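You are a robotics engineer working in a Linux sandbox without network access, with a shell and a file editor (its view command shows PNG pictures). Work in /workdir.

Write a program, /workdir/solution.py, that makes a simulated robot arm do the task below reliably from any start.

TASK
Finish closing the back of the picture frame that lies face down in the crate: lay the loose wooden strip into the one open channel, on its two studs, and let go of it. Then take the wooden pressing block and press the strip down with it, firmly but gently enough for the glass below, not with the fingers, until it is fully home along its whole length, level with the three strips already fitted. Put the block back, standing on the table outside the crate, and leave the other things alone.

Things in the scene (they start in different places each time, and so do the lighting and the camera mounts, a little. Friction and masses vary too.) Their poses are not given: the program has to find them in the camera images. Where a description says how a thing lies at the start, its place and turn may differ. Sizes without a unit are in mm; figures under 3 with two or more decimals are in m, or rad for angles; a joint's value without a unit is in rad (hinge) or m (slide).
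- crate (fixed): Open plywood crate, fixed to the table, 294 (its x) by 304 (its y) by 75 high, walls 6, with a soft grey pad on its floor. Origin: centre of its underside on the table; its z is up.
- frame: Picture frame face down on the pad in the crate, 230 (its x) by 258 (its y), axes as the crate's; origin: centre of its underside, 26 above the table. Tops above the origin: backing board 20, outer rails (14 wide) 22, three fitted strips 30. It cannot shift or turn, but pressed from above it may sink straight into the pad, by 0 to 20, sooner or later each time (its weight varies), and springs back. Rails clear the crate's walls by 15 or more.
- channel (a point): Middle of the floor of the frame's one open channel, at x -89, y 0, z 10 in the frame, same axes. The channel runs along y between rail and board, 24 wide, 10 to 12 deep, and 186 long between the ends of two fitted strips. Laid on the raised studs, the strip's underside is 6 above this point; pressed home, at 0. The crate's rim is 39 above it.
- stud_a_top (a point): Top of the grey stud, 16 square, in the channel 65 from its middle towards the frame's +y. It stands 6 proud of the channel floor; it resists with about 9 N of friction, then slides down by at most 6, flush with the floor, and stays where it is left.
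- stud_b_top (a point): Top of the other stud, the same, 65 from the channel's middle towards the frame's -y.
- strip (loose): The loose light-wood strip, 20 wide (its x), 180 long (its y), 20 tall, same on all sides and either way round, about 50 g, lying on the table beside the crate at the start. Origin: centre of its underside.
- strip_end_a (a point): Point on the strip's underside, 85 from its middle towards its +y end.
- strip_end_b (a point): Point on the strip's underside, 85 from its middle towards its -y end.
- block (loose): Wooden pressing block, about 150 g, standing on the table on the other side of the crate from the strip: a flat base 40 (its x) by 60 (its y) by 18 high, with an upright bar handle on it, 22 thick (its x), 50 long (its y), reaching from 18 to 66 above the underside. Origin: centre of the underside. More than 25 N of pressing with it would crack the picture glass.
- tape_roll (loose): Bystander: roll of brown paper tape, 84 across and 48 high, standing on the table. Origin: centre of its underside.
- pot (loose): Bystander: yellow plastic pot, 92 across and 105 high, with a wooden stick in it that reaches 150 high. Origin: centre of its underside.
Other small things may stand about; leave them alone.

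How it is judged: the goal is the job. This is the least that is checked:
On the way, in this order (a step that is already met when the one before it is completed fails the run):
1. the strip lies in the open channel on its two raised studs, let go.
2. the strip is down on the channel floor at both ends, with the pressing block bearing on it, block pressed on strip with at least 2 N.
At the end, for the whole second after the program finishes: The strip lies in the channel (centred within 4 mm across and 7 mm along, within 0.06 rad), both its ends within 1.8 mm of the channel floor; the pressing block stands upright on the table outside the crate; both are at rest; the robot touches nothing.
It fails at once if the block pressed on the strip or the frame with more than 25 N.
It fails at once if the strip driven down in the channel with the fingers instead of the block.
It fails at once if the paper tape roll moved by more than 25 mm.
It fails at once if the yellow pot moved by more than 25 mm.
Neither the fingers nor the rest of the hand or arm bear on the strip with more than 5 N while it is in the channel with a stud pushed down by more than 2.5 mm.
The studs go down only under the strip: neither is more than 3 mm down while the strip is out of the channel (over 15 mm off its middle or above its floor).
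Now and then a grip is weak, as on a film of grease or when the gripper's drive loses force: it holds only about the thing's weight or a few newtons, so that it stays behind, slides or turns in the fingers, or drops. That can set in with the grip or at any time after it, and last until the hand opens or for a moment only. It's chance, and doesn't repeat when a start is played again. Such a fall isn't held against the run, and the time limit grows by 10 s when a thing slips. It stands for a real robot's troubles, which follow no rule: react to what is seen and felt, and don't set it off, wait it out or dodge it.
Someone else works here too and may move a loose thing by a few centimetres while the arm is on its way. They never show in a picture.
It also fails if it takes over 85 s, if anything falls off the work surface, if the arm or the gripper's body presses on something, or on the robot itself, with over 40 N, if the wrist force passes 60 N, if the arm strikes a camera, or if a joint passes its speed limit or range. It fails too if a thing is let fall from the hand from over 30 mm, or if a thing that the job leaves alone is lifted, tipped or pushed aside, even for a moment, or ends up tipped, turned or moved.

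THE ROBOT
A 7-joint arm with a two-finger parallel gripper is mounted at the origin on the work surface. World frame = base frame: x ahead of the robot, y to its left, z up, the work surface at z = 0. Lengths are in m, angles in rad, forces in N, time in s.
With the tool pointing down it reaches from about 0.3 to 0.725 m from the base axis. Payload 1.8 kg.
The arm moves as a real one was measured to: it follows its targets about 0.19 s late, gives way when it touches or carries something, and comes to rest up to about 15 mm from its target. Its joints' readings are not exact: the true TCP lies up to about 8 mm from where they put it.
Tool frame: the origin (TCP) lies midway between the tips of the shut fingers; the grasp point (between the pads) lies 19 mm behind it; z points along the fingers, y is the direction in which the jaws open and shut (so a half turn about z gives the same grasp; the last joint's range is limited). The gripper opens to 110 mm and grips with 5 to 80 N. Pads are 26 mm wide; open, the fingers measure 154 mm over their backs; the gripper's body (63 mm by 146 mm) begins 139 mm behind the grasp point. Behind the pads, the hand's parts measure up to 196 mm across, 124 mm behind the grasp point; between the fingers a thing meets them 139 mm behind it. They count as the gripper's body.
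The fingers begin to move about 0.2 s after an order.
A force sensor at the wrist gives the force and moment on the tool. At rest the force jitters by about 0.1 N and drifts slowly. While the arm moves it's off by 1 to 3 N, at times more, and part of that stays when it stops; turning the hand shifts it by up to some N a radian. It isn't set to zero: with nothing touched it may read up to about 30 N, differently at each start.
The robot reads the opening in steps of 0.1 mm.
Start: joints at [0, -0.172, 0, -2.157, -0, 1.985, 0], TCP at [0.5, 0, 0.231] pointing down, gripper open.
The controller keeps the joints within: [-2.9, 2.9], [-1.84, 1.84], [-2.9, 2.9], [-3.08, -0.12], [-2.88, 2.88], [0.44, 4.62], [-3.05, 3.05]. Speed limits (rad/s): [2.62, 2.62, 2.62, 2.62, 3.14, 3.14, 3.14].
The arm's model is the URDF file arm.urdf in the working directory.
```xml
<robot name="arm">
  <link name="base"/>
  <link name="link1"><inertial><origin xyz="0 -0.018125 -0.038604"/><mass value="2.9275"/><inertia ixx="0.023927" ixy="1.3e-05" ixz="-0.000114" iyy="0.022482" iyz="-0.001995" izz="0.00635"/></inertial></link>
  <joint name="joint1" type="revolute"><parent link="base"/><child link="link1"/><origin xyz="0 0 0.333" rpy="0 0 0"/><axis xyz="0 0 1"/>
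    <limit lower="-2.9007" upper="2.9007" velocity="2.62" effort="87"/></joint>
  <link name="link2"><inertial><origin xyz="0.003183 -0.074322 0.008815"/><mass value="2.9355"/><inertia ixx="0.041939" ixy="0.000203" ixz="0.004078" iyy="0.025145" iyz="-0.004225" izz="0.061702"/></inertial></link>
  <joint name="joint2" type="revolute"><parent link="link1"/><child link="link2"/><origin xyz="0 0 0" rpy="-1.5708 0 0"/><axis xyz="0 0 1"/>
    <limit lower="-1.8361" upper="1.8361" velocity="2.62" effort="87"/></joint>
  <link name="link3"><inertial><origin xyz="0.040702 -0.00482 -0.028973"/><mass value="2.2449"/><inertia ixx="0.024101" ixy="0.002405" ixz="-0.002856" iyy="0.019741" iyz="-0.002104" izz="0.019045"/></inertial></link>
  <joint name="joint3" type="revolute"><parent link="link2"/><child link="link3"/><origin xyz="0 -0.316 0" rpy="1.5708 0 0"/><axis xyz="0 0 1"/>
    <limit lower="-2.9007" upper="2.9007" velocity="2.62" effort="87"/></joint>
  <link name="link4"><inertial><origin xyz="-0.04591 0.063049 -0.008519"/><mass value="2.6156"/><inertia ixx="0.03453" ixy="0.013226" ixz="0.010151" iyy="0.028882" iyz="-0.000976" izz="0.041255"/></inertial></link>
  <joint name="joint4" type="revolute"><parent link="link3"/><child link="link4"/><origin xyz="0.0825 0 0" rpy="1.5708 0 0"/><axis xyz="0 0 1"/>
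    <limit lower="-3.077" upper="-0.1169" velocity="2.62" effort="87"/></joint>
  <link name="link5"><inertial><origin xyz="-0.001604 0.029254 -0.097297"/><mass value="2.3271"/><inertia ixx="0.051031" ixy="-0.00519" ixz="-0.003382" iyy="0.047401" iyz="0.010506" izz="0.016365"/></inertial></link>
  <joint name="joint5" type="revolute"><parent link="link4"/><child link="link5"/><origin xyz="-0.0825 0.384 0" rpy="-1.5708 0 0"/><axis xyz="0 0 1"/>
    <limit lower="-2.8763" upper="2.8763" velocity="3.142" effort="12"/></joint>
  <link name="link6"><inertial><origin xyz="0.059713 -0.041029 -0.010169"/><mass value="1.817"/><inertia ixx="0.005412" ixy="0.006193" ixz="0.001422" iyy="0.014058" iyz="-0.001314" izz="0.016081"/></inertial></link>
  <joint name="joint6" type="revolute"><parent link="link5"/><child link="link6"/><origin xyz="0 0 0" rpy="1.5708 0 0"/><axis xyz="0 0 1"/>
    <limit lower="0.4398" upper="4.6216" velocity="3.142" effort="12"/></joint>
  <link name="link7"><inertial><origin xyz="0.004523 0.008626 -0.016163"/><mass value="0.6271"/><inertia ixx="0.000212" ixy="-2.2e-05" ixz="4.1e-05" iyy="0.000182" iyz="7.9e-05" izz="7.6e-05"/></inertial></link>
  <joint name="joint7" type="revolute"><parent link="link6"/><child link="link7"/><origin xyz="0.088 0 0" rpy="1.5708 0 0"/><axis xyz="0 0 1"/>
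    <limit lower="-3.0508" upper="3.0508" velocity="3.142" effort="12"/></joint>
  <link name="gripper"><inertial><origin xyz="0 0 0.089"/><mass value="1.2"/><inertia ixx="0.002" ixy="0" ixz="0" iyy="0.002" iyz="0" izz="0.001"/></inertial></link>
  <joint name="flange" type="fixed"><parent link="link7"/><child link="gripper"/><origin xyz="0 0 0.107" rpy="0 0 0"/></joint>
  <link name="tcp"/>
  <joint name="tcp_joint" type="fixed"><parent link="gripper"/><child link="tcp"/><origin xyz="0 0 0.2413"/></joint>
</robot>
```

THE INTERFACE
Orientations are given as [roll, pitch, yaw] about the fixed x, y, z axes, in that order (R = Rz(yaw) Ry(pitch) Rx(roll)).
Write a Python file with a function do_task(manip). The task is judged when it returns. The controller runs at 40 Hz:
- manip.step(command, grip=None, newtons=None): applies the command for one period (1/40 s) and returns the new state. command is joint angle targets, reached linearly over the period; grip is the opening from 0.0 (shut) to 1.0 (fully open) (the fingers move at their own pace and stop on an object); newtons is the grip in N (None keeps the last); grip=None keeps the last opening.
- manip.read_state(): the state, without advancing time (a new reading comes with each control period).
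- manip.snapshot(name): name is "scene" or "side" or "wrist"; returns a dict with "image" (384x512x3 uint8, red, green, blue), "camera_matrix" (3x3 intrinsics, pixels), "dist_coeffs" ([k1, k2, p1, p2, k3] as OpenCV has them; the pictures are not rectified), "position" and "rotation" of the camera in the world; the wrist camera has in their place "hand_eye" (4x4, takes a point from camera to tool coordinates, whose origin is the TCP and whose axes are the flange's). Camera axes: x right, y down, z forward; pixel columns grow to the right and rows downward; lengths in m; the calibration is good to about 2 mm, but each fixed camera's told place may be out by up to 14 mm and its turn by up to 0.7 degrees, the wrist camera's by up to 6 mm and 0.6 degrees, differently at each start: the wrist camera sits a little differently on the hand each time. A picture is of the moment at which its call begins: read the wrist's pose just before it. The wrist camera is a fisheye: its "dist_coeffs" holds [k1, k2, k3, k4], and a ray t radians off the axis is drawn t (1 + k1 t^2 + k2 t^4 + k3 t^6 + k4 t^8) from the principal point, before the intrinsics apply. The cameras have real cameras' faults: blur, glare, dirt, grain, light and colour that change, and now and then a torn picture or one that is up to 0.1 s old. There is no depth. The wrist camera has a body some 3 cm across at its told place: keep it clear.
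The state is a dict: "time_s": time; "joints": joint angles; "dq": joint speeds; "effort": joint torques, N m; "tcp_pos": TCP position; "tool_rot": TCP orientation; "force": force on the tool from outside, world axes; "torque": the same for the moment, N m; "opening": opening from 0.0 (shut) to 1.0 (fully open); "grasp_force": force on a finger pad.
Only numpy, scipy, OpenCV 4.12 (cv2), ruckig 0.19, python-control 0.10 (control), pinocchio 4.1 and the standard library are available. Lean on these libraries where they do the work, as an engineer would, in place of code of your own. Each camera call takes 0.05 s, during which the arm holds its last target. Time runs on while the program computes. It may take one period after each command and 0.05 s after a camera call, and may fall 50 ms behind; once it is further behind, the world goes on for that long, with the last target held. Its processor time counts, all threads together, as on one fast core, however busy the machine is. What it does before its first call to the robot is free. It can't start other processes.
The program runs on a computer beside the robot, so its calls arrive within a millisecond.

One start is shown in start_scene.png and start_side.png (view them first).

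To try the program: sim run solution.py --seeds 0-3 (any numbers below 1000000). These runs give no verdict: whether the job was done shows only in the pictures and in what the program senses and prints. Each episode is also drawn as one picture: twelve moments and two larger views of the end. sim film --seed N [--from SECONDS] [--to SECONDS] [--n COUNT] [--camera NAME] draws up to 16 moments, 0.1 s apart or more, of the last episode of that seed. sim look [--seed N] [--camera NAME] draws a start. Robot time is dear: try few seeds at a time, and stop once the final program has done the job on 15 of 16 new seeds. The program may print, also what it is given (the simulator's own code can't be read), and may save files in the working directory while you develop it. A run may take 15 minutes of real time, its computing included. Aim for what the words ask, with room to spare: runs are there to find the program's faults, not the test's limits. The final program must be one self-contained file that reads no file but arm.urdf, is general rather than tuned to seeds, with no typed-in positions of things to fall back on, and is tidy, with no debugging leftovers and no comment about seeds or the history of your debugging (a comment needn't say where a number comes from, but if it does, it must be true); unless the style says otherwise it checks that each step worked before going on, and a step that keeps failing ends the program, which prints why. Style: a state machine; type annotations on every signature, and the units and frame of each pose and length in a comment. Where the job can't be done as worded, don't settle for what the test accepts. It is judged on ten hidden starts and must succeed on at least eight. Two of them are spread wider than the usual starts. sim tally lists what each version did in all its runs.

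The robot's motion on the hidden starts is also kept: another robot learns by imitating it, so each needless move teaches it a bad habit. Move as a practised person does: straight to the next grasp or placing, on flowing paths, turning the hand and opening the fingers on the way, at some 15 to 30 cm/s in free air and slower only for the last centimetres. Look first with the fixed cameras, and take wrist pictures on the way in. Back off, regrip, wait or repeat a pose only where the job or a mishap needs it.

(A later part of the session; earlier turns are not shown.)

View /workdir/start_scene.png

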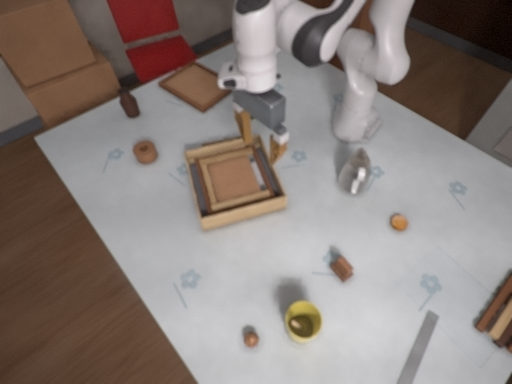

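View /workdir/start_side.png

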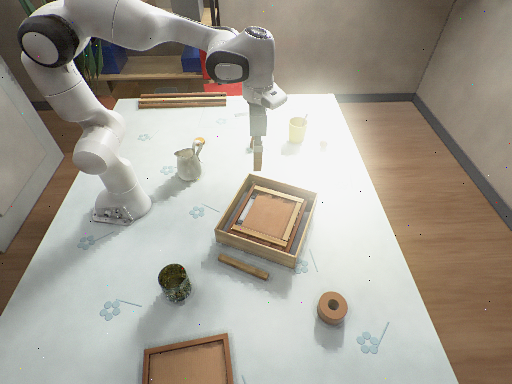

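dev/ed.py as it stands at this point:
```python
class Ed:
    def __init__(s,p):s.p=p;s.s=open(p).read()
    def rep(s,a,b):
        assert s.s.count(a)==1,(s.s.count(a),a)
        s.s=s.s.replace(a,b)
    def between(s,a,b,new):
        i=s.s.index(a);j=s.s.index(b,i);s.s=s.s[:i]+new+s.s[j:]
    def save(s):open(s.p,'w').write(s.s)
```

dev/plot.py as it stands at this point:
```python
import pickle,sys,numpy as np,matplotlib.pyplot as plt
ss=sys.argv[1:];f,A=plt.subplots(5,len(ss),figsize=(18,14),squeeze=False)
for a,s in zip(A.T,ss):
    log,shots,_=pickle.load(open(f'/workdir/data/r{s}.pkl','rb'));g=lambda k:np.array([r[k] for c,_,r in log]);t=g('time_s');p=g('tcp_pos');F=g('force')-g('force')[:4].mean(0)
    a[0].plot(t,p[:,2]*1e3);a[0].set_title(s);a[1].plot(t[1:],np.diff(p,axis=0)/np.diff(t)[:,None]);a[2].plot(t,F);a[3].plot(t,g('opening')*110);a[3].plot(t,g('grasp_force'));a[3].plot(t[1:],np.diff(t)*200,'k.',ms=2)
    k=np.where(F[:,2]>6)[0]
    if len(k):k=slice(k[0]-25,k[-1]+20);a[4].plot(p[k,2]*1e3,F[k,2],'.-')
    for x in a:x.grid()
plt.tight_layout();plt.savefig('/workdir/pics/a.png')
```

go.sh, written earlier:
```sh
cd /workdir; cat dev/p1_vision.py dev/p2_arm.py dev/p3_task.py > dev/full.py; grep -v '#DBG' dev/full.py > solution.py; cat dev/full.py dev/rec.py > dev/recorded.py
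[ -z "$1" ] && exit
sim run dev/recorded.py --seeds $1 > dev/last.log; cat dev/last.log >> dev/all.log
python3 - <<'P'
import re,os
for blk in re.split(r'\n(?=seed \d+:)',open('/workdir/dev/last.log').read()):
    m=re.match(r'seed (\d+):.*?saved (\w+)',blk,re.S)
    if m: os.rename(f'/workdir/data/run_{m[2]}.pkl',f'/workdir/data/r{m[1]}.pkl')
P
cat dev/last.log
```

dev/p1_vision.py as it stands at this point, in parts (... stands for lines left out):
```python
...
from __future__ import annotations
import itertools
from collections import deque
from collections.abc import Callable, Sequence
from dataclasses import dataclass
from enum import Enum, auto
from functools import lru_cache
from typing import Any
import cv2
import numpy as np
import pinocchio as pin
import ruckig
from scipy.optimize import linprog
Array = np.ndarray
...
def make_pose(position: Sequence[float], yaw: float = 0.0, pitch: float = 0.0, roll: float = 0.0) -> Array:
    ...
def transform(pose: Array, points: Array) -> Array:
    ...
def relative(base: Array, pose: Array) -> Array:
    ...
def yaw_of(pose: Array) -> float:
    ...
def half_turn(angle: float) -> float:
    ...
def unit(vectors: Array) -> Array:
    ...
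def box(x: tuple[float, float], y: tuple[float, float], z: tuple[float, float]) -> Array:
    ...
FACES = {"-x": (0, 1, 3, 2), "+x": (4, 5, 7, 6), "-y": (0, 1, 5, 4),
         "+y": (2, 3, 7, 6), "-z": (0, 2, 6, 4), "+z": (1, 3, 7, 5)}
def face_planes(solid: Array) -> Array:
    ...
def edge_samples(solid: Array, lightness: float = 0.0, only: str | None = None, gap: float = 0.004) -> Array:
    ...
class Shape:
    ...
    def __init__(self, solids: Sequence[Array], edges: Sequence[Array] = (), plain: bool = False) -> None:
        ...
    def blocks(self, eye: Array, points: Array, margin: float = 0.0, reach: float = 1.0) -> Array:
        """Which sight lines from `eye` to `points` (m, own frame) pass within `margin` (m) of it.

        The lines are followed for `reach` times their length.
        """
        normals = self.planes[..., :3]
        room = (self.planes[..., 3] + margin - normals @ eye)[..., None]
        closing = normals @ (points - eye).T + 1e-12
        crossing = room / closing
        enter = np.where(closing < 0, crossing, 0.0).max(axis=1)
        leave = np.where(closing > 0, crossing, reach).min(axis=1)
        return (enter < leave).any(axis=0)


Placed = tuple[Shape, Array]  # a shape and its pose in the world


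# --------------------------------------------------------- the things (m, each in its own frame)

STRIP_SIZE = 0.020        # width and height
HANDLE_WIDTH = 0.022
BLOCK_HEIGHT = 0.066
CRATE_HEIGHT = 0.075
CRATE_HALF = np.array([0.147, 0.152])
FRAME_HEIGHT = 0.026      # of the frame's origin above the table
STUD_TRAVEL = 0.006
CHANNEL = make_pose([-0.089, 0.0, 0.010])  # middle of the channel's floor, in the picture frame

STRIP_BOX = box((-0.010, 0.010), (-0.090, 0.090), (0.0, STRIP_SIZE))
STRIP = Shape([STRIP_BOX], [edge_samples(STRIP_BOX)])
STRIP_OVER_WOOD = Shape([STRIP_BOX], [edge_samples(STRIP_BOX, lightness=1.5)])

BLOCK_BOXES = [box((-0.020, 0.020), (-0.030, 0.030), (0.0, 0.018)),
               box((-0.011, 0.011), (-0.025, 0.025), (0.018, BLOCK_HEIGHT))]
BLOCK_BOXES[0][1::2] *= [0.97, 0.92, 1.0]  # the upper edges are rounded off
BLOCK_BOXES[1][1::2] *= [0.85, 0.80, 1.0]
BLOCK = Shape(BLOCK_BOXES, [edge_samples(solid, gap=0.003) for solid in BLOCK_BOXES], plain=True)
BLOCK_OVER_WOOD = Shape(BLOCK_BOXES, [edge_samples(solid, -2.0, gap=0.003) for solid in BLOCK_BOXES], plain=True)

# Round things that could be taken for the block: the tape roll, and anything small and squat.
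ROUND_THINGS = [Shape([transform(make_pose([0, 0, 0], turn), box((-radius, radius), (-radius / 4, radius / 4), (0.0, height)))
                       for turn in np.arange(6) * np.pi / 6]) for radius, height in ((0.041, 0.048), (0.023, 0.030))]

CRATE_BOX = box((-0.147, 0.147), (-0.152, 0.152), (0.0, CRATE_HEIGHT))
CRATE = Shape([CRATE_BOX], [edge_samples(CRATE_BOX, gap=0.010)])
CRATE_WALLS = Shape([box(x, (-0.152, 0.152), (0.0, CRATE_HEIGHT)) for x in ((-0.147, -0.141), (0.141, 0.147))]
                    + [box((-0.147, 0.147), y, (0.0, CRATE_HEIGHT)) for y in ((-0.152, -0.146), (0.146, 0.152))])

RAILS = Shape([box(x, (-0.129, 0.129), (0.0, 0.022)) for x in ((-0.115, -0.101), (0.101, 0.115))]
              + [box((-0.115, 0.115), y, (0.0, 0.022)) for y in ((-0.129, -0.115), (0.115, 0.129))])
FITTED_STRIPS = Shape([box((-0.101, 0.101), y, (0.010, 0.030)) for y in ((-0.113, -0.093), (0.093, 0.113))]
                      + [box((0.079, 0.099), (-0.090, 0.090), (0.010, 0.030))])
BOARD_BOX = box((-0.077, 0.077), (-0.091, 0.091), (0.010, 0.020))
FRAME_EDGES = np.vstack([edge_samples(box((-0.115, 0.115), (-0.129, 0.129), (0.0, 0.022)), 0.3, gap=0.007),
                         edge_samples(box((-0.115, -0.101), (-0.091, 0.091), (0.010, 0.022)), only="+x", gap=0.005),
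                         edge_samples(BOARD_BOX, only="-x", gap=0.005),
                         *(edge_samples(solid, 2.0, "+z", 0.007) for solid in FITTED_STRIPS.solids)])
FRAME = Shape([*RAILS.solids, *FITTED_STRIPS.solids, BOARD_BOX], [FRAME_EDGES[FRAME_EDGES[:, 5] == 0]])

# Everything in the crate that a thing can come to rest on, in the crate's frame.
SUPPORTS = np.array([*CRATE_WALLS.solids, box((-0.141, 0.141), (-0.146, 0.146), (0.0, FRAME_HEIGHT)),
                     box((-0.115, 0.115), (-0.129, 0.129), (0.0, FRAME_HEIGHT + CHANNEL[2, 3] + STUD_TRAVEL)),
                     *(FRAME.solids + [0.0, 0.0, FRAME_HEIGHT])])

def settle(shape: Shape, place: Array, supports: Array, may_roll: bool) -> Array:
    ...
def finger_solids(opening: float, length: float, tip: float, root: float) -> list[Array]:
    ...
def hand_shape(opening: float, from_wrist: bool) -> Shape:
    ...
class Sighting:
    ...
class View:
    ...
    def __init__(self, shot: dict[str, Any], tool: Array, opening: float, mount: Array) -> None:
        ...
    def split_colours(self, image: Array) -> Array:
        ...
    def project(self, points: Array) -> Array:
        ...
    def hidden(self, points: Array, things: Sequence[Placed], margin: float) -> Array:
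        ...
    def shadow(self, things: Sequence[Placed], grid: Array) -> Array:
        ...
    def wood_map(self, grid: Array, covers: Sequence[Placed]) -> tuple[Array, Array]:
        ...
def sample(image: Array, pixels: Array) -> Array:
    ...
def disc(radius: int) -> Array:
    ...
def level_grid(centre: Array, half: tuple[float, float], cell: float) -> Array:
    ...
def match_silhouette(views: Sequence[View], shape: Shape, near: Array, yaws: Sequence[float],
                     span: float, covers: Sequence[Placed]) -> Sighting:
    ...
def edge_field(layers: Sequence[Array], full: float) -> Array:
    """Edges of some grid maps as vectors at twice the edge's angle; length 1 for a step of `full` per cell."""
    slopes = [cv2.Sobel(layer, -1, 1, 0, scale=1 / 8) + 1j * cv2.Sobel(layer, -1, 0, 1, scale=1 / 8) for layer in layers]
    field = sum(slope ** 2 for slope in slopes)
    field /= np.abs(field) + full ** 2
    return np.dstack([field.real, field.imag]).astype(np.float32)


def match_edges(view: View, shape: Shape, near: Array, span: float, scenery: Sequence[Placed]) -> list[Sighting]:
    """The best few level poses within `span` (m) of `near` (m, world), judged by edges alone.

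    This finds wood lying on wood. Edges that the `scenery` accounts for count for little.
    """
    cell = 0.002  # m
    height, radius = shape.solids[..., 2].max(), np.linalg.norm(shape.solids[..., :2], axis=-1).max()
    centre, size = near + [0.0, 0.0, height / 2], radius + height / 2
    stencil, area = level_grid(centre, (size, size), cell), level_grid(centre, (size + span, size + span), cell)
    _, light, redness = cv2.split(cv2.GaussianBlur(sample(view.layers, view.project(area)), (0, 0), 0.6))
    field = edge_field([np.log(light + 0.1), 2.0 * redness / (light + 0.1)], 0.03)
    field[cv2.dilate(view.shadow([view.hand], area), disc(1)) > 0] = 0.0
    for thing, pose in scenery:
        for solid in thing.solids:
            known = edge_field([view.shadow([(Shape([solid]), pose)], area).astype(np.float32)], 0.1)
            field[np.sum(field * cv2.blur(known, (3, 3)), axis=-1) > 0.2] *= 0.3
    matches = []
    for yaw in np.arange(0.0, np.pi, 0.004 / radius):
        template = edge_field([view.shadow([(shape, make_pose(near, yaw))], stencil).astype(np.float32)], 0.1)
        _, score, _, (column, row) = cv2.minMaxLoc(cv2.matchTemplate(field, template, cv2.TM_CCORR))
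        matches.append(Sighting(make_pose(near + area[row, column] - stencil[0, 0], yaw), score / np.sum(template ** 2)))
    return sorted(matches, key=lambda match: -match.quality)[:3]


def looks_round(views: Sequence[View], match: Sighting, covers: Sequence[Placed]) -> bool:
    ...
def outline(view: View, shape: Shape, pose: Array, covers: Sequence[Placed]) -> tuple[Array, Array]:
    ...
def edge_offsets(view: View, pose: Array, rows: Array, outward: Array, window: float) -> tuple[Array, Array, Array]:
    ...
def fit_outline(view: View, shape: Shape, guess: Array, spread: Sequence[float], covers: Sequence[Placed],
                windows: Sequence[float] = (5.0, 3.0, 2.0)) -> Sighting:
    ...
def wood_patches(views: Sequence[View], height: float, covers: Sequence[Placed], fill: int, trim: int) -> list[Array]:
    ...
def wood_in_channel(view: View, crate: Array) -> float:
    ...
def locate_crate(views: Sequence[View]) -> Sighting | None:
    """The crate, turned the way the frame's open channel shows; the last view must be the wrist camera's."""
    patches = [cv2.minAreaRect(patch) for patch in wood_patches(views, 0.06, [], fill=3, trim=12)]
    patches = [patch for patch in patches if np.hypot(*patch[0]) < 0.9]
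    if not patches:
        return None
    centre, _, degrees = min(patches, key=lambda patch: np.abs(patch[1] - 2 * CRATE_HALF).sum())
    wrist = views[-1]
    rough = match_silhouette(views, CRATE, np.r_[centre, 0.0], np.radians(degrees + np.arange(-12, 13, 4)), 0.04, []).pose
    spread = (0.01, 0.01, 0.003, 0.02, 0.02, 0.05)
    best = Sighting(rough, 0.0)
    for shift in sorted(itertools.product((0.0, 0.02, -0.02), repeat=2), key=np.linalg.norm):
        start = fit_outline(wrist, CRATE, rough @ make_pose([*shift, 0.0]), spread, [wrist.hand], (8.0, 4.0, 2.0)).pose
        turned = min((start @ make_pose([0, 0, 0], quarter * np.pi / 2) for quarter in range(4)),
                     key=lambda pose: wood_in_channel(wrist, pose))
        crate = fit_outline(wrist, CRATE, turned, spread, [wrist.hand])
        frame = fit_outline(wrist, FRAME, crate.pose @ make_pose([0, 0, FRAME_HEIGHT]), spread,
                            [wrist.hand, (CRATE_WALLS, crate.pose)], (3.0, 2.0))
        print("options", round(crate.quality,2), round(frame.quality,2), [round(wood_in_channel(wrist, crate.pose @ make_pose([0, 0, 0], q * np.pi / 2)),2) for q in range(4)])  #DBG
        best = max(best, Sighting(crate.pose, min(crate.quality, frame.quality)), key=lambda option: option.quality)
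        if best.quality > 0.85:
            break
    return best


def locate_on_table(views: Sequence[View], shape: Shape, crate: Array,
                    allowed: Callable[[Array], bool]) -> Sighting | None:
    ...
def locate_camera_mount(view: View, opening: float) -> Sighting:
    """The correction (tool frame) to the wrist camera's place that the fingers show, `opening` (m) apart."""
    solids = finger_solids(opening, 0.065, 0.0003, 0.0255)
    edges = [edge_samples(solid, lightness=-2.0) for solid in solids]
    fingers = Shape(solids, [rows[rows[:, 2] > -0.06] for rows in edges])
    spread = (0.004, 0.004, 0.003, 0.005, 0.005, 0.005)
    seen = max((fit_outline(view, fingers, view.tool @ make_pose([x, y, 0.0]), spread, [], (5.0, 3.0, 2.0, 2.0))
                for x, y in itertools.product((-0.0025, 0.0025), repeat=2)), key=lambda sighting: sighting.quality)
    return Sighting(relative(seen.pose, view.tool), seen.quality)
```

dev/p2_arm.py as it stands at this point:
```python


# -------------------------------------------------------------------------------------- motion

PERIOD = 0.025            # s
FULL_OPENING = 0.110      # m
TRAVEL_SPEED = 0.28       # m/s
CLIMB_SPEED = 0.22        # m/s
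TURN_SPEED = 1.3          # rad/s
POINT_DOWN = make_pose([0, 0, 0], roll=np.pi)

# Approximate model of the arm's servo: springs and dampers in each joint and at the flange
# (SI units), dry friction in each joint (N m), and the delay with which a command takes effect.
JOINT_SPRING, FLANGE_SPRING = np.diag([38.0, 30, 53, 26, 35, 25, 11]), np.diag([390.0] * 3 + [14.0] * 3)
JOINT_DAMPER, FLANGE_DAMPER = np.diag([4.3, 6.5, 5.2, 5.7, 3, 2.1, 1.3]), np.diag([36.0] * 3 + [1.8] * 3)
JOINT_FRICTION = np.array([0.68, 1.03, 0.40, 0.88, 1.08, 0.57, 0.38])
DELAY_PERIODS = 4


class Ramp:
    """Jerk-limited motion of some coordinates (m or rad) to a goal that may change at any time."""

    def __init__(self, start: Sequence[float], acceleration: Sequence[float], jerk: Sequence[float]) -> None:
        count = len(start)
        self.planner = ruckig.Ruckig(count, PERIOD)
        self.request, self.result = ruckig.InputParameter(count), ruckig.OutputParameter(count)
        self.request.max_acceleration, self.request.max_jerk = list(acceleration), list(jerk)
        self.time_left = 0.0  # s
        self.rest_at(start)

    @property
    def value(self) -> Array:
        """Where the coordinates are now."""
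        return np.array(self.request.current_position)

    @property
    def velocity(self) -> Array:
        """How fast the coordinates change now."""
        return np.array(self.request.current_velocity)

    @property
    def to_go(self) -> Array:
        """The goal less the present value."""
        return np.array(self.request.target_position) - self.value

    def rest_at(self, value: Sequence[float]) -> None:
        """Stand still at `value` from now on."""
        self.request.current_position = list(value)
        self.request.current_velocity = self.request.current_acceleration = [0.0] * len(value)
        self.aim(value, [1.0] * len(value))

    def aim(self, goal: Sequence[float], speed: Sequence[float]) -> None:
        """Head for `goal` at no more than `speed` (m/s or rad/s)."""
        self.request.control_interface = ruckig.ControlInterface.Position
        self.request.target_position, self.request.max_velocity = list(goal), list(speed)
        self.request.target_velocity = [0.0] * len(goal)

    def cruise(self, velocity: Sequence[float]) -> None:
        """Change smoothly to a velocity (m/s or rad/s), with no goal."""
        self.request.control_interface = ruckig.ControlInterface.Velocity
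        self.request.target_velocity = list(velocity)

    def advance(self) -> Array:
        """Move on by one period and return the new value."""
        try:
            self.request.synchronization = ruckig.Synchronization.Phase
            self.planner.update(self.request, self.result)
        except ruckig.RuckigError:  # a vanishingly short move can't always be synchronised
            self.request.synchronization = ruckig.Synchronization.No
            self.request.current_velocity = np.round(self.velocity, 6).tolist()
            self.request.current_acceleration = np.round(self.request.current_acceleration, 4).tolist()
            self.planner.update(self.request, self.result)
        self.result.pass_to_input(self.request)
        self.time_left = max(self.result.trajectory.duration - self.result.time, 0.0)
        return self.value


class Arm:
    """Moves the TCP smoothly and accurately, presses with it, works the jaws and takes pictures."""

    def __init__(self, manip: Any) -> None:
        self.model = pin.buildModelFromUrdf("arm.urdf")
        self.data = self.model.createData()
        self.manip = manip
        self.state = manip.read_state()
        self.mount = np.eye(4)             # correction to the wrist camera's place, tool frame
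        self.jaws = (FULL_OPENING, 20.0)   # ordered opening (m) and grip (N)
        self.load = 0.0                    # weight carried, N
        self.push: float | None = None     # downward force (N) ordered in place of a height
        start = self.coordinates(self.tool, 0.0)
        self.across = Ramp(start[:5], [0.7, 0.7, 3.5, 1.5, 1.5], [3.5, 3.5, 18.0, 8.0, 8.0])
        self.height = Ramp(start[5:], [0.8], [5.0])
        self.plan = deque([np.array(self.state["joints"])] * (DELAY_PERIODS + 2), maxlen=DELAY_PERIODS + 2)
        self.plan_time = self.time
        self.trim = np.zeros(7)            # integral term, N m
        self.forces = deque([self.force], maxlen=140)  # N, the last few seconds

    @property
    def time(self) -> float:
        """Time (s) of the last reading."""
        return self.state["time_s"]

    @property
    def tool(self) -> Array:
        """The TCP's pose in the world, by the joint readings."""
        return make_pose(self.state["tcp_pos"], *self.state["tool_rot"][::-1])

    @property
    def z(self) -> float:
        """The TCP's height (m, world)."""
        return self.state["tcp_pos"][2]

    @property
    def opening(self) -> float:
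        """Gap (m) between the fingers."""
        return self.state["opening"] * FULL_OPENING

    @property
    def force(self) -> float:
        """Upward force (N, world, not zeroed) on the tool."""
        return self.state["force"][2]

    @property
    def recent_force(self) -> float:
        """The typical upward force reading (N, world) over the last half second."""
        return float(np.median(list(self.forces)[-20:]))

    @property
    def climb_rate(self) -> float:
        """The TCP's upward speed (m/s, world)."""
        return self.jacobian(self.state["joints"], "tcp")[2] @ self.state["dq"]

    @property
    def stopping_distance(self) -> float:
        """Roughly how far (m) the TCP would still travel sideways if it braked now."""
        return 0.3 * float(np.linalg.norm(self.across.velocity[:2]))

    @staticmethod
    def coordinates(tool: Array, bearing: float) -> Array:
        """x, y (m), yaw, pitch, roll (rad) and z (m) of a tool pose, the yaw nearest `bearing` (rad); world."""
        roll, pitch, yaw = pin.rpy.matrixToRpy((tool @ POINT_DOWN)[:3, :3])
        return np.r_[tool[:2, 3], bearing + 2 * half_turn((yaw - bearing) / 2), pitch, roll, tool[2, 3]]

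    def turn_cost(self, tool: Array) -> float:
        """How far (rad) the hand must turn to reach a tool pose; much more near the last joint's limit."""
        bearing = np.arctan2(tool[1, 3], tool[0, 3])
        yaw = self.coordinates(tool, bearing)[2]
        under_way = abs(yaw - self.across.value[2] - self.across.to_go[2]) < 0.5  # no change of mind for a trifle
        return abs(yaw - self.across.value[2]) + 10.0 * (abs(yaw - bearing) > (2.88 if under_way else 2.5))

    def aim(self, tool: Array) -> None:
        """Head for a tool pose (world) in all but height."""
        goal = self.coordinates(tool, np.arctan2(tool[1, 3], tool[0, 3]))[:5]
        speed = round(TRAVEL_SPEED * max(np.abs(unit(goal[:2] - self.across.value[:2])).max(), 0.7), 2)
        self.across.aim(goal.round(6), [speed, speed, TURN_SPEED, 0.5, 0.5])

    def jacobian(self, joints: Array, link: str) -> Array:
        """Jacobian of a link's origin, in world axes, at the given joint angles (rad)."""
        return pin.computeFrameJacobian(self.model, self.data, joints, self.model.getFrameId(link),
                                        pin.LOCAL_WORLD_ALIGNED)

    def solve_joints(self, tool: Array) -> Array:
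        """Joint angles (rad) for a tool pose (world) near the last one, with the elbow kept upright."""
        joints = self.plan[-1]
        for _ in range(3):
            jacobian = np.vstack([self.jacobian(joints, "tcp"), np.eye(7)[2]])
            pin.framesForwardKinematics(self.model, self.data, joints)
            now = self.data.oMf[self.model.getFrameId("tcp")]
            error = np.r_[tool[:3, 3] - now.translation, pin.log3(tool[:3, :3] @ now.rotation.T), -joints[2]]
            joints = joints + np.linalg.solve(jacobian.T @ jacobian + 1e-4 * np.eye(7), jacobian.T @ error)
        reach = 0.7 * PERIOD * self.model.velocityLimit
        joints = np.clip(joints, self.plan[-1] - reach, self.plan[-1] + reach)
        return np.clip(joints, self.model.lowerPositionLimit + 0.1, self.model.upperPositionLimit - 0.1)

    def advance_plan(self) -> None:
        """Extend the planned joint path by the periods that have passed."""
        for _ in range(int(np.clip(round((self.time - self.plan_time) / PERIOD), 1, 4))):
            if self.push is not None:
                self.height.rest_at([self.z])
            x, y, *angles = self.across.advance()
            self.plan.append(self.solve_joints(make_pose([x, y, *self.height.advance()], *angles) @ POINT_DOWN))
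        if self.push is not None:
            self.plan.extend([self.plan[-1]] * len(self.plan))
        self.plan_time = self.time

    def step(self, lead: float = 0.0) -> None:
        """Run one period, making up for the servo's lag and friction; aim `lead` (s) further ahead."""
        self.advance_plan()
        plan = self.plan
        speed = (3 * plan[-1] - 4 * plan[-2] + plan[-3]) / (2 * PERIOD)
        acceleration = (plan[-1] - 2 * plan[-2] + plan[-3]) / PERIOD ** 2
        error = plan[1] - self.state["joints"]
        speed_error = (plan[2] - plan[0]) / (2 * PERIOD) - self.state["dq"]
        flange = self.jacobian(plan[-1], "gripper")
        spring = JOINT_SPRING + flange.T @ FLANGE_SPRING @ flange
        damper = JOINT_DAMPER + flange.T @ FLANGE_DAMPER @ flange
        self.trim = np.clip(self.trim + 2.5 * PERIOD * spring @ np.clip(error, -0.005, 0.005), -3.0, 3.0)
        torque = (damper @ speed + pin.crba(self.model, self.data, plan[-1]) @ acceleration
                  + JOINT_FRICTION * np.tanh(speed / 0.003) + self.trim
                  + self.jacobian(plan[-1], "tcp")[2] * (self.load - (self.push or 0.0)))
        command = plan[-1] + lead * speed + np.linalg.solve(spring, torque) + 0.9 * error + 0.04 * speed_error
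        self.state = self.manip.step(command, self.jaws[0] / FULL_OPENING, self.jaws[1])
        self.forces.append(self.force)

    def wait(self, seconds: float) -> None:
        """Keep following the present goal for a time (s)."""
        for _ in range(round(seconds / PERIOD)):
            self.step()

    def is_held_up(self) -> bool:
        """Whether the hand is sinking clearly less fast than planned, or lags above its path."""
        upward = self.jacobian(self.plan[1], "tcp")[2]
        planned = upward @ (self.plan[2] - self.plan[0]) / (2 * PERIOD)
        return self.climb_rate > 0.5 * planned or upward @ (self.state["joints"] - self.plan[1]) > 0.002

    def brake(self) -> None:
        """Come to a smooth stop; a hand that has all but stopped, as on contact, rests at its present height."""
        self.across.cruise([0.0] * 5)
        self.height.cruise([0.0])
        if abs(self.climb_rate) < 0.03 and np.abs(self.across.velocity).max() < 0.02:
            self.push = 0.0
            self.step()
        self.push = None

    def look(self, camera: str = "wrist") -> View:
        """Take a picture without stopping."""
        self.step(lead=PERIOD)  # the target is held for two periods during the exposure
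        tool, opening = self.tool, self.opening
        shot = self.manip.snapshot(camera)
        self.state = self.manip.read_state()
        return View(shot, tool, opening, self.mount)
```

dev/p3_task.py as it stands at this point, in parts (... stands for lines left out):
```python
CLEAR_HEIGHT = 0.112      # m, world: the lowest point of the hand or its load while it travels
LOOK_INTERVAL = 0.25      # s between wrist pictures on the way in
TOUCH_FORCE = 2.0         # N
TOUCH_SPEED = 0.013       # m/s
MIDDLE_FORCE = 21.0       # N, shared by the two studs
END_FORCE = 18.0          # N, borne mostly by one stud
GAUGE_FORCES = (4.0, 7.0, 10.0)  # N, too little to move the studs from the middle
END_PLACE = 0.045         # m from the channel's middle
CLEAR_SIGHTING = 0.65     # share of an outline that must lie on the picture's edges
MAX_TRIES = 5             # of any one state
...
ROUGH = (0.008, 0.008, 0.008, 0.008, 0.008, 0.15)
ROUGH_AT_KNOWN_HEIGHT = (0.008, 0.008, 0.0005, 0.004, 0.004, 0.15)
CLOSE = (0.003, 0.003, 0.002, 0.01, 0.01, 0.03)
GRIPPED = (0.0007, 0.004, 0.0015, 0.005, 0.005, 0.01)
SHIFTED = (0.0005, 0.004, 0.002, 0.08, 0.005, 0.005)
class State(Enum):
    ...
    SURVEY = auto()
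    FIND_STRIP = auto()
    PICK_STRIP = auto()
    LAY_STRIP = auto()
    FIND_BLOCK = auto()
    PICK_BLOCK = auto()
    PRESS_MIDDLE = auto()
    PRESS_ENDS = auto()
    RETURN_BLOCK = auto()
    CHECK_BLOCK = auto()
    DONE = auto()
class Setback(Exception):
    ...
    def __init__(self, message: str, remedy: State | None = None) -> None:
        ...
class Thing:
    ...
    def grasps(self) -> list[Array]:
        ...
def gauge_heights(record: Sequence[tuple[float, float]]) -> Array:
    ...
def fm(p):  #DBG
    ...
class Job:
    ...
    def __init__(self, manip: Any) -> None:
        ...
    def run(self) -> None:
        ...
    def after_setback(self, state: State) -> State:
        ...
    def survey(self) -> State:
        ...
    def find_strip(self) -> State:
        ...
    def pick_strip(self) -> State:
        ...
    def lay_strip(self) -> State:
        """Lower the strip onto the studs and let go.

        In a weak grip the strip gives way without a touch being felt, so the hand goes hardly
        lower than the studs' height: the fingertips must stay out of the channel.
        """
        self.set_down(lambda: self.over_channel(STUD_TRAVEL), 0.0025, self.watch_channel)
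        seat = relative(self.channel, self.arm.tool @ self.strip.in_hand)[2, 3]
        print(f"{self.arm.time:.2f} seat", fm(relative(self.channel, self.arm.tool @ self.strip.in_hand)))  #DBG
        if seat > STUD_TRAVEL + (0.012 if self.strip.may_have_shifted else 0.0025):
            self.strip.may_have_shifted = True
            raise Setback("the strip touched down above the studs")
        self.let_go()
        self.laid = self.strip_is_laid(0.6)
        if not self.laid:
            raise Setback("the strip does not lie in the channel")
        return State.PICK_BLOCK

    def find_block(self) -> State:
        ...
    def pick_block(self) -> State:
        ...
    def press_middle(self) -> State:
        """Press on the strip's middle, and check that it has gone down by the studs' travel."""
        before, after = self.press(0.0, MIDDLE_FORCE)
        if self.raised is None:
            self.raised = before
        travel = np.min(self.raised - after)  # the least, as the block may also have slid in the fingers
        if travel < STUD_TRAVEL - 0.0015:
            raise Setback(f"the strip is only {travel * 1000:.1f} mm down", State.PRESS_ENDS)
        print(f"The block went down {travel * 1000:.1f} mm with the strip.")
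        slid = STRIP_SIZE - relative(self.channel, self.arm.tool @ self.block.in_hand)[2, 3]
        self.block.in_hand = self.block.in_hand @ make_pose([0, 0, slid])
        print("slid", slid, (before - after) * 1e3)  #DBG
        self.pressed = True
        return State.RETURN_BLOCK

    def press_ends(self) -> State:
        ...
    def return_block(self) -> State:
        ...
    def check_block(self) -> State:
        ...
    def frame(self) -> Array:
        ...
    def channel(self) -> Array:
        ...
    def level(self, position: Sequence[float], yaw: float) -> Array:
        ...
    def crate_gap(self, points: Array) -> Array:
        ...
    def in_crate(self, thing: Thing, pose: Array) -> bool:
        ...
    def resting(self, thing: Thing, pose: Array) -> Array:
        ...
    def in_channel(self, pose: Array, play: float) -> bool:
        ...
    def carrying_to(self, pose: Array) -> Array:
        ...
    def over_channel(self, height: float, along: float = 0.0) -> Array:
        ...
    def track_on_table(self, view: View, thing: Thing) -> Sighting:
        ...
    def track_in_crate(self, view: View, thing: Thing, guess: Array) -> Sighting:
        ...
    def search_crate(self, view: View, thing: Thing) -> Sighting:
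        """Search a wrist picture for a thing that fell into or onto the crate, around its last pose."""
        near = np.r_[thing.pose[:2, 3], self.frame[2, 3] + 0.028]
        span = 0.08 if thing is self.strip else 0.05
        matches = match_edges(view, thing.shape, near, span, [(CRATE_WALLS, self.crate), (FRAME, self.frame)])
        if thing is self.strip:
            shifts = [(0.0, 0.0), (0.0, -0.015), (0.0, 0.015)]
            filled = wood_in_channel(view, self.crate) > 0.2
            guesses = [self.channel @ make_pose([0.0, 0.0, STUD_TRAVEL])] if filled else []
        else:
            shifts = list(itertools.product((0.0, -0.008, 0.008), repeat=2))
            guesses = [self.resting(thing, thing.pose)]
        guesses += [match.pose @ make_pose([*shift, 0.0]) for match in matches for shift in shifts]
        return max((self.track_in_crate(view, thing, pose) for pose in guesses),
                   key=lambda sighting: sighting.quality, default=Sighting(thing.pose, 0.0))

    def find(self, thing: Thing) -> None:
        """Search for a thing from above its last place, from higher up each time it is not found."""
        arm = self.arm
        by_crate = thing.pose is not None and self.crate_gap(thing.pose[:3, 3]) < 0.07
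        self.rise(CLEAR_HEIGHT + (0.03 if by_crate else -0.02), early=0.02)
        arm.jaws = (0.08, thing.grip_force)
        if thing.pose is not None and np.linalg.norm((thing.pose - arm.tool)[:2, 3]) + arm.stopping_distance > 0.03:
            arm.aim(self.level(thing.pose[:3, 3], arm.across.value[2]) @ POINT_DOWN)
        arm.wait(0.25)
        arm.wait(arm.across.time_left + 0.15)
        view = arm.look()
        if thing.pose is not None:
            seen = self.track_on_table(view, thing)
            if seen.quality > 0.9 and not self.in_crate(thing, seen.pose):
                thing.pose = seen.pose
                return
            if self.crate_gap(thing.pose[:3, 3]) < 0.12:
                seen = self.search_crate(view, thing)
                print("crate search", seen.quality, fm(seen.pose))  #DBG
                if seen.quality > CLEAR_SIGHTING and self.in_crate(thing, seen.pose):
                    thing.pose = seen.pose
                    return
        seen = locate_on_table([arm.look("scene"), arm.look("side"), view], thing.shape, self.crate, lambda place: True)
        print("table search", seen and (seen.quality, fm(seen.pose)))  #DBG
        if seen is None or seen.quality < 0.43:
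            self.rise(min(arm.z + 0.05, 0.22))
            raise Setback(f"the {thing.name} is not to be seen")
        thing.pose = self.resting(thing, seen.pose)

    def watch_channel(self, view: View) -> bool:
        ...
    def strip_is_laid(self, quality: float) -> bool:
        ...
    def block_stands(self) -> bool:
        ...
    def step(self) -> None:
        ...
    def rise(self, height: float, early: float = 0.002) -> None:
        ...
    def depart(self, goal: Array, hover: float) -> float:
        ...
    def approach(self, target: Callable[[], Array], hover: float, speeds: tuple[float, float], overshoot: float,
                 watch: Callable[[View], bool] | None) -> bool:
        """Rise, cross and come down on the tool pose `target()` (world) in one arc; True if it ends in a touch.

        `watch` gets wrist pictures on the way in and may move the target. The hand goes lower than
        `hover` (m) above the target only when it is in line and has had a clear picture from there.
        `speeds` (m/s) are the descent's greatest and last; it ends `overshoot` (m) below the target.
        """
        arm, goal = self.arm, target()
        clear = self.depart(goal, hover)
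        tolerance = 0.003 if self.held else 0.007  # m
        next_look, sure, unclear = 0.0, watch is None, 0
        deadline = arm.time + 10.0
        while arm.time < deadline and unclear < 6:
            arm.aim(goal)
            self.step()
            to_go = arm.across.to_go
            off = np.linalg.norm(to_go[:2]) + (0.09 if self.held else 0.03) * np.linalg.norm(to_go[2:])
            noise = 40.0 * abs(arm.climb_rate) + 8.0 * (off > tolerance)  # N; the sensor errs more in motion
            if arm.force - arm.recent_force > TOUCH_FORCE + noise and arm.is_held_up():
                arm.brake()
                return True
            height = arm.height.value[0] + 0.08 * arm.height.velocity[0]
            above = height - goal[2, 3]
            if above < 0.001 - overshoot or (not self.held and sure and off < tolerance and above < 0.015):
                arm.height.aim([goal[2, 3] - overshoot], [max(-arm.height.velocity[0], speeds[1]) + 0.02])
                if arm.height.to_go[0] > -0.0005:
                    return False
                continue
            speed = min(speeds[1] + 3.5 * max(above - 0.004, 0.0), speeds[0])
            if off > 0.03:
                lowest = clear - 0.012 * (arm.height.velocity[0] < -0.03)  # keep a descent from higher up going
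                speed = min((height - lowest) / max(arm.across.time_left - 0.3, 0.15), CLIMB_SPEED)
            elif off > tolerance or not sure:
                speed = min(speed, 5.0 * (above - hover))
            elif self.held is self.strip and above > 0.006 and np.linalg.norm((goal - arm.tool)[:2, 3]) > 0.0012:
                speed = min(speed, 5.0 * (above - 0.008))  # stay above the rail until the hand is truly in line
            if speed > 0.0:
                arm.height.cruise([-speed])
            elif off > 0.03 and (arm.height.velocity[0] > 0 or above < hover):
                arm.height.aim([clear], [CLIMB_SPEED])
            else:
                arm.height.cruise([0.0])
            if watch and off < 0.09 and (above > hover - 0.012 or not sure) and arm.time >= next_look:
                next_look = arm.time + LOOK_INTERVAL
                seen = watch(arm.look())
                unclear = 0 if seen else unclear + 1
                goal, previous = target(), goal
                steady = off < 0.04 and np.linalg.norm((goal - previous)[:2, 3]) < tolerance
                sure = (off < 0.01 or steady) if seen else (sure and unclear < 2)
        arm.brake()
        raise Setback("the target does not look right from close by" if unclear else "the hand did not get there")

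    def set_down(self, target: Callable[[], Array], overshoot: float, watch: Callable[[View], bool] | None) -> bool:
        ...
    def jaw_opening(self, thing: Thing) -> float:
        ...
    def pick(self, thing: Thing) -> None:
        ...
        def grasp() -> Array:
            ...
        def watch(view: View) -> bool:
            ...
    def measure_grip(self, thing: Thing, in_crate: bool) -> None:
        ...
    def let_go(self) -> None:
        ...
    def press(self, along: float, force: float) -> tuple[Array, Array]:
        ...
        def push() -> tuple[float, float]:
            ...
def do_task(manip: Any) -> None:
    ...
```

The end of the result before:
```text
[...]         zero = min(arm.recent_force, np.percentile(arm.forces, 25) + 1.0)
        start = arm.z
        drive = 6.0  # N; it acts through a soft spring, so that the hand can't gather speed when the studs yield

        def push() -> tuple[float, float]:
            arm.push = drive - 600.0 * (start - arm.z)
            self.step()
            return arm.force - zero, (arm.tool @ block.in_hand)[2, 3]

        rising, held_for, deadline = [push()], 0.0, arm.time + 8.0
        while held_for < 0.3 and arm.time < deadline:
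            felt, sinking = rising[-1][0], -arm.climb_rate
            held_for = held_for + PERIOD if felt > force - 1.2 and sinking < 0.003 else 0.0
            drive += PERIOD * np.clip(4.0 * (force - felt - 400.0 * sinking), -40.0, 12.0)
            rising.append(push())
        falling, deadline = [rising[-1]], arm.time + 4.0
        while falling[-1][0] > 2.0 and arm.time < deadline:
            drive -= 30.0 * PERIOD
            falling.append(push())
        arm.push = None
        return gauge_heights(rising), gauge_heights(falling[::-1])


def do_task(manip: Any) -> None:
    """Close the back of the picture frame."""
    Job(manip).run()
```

```bash
cd /workdir/dev; python3 - <<'E'
from ed import Ed
e=Ed('p1_vision.py')
e.between("ROUND_THINGS = ","CRATE_BOX = ",'''ROUND_THINGS = [cylinder(0.041, 0.048), cylinder(0.023, 0.030)]

''')
e.rep('''Placed = tuple[Shape, Array]''','''def cylinder(radius: float, height: float) -> Shape:
    """An upright cylinder (m) standing on its own origin, approximated by crossed slabs."""
    slab = box((-radius, radius), (-radius / 4, radius / 4), (0.0, height))
    return Shape([transform(make_pose([0, 0, 0], turn), slab) for turn in np.arange(6) * np.pi / 6])


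Placed = tuple[Shape, Array]''')
e.rep("[cv2.Sobel(layer, -1, 1, 0, scale=1 / 8) + 1j * cv2.Sobel(layer, -1, 0, 1, scale=1 / 8) for","[(cv2.Sobel(layer, -1, 1, 0) + 1j * cv2.Sobel(layer, -1, 0, 1)) / 8 for")
e.rep("        matches.append(Sighting(make_pose(near + area[row, column] - stencil[0, 0], yaw), score","        pose = make_pose(near + area[row, column] - stencil[0, 0], yaw)\n        matches.append(Sighting(pose, score")
e.rep("    rough = match_silhouette(views, CRATE, np.r_[centre, 0.0], np.radians(degrees + np.arange(-12, 13, 4)), 0.04","    yaws = np.radians(degrees + np.arange(-12, 13, 4))\n    rough = match_silhouette(views, CRATE, np.r_[centre, 0.0], yaws, 0.04")
e.rep("    spread = (0.01, 0.01, 0.003, 0.02, 0.02, 0.05)\n","    spread = (0.01, 0.01, 0.003, 0.02, 0.02, 0.05)  # m and rad, crate frame\n")
e.rep("0.005, 0.005, 0.005)\n","0.005, 0.005, 0.005)  # m and rad, tool frame\n")
e.rep("RAILS = Shape","# The picture frame's parts, in its frame. It lies centred in the crate.\nRAILS = Shape")
e.rep("FRAME_EDGES[:, 5] == 0]])","FRAME_EDGES[:, 5] == 0]])  # level edges")
e.save()
e=Ed('p2_arm.py')
e.rep("        return self.climb_rate > 0.5 * planned or upward @ (self.state[\"joints\"] - self.plan[1]) > 0.002","        lag = upward @ (self.state[\"joints\"] - self.plan[1])  # m\n        return (planned < -0.006 and self.climb_rate > 0.5 * planned) or lag > 0.002")
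e.rep("(self.plan[2] - self.plan[0]) / (2 * PERIOD)\n        lag","(self.plan[2] - self.plan[0]) / (2 * PERIOD)  # m/s\n        lag")
e.rep("        self.across = Ramp(","        # Two ramps: x, y, yaw, pitch and roll together, and the height on its own (m and rad, world).\n        self.across = Ramp(")
e.save()
e=Ed('p3_task.py')
e.between("            to_go = arm.across.to_go\n","            noise = ",'''            to_go = arm.across.to_go  # `off` is the way left (m) for the tips of the load or the fingers
            off = np.linalg.norm(to_go[:2]) + (0.09 if self.held else 0.03) * np.linalg.norm(to_go[2:])
''')
e.rep("0.08 * arm.height.velocity[0]\n","0.08 * arm.height.velocity[0]  # m, world, a moment ahead\n")
e.rep('''            if off > 0.03:
                lowest''','''            if off > 0.03:  # still crossing: get down to the clear height just in time
                lowest''')
e.rep('''key=lambda sighting: sighting.quality, default=Sighting(thing.pose, 0.0))''','''key=lambda sighting: sighting.quality)''')
e.rep("+ 0.028]\n        span = 0.08 if thing is self.strip else 0.05\n","+ 0.028]  # m, world\n        span = 0.08 if thing is self.strip else 0.05  # m\n")
e.rep("self.arm.tool @ self.strip.in_hand)[2, 3]\n        print","self.arm.tool @ self.strip.in_hand)[2, 3]  # m above the channel's floor\n        print")
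e.rep("self.arm.tool @ self.block.in_hand)[2, 3]\n","self.arm.tool @ self.block.in_hand)[2, 3]  # m, up the fingers\n")
e.rep('''        """Search for a thing from above its last place, from''','''        """Search for a thing (the block only upright) from above its last place, from''')
e.rep("(the block only upright) from above its last place, from higher up each time it is not found.\"\"\"","from above its last place, from higher up each time it is not found.\n\n        A block that lies on its side is not recognised, and so is never gripped.\n        \"\"\"")
e.save()
E
cat >> rec.py <<'E'
import os
if os.path.exists('/workdir/dev/FAULTS'):
    _mg=Job.measure_grip;_pr=Job.press;_n=[]
    def mg(s,t,c):
        _mg(s,t,c)
        if t is s.strip and not _n:t.in_hand=t.in_hand@make_pose([0,.005,0]);_n.append(1)
    def pr(s,a,f):
        _n.append(1);return _pr(s,a,15. if len(_n)==2 else f)
    Job.measure_grip=mg;Job.press=pr
E
touch FAULTS; bash go.sh 27 | grep -vE ' frame (0\.[89]|1\.0)|saved|options|mount| (strip|block) 1.00'; rm FAULTS; python3 plot.py 27
```

View /workdir/pics/a.png

```text
seed 27: ran (41.94 s, 0.44 s of it while the program computed)
  peaks (forces smoothed over 0.04 s; joint_speed as a share of its limit): {'wrist_N': 19.19, 'joint_speed': 0.64}; upsets: ['strip was moved 32 mm at 1.1 s']
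  printed:
    1.83 strip 0.90 [ 347.2 -210.8    6.3] [  25.   17. 2864.] z 115
    3.36 in hand 1.0 [ 0.7 -0.1  9.3] [-3141.    -1. -1568.] 17.6 30
    6.43 seat [ 0.9 -0.1 14.2] [   0.    3. 3141.]
    6.4 s, LAY_STRIP: the strip touched down above the studs
          held 0.91 [ 1.8 -0.4  9.5] [ 3130.    -1. -1567.]
          held 0.91 [ 2.3 -0.4  9.6] [ 3123.    -1. -1567.]
          held 1.00 [ 1.1 -0.4  9.5] [ 3122.    -1. -1567.]
    7.93 seat [0.4 0.1 8.5] [    0.     1. -3140.]
    laid 0.9912280701754386 [ 1.2 -0.3  6.9] [   -1.     1. -3135.]
    10.01 block 0.58 [456.3 245.4   8.8] [   0.   31. 2607.] z 112
    10.26 block 0.88 [456.6 248.3   8.7] [  -6.   30. 2410.] z 112
    10.51 block 0.99 [456.8 251.1   8.7] [  -4.   31. 2465.] z 100
    11.73 in hand 0.97 [-1.7 -0.3 25.7] [-3141.    -0. -1572.] 19.7 60
    17.7 s, PRESS_MIDDLE: the strip is only 0.4 mm down
    The block went down 5.8 mm with the strip.
    slid -0.00695367450835133 [0.37415847 1.13590855 3.0774488 ]
    Done: the strip is home and the block is back on the table.
seed 27 drawn, picture: /workdir/pics/film_58_27.png
1 run
```

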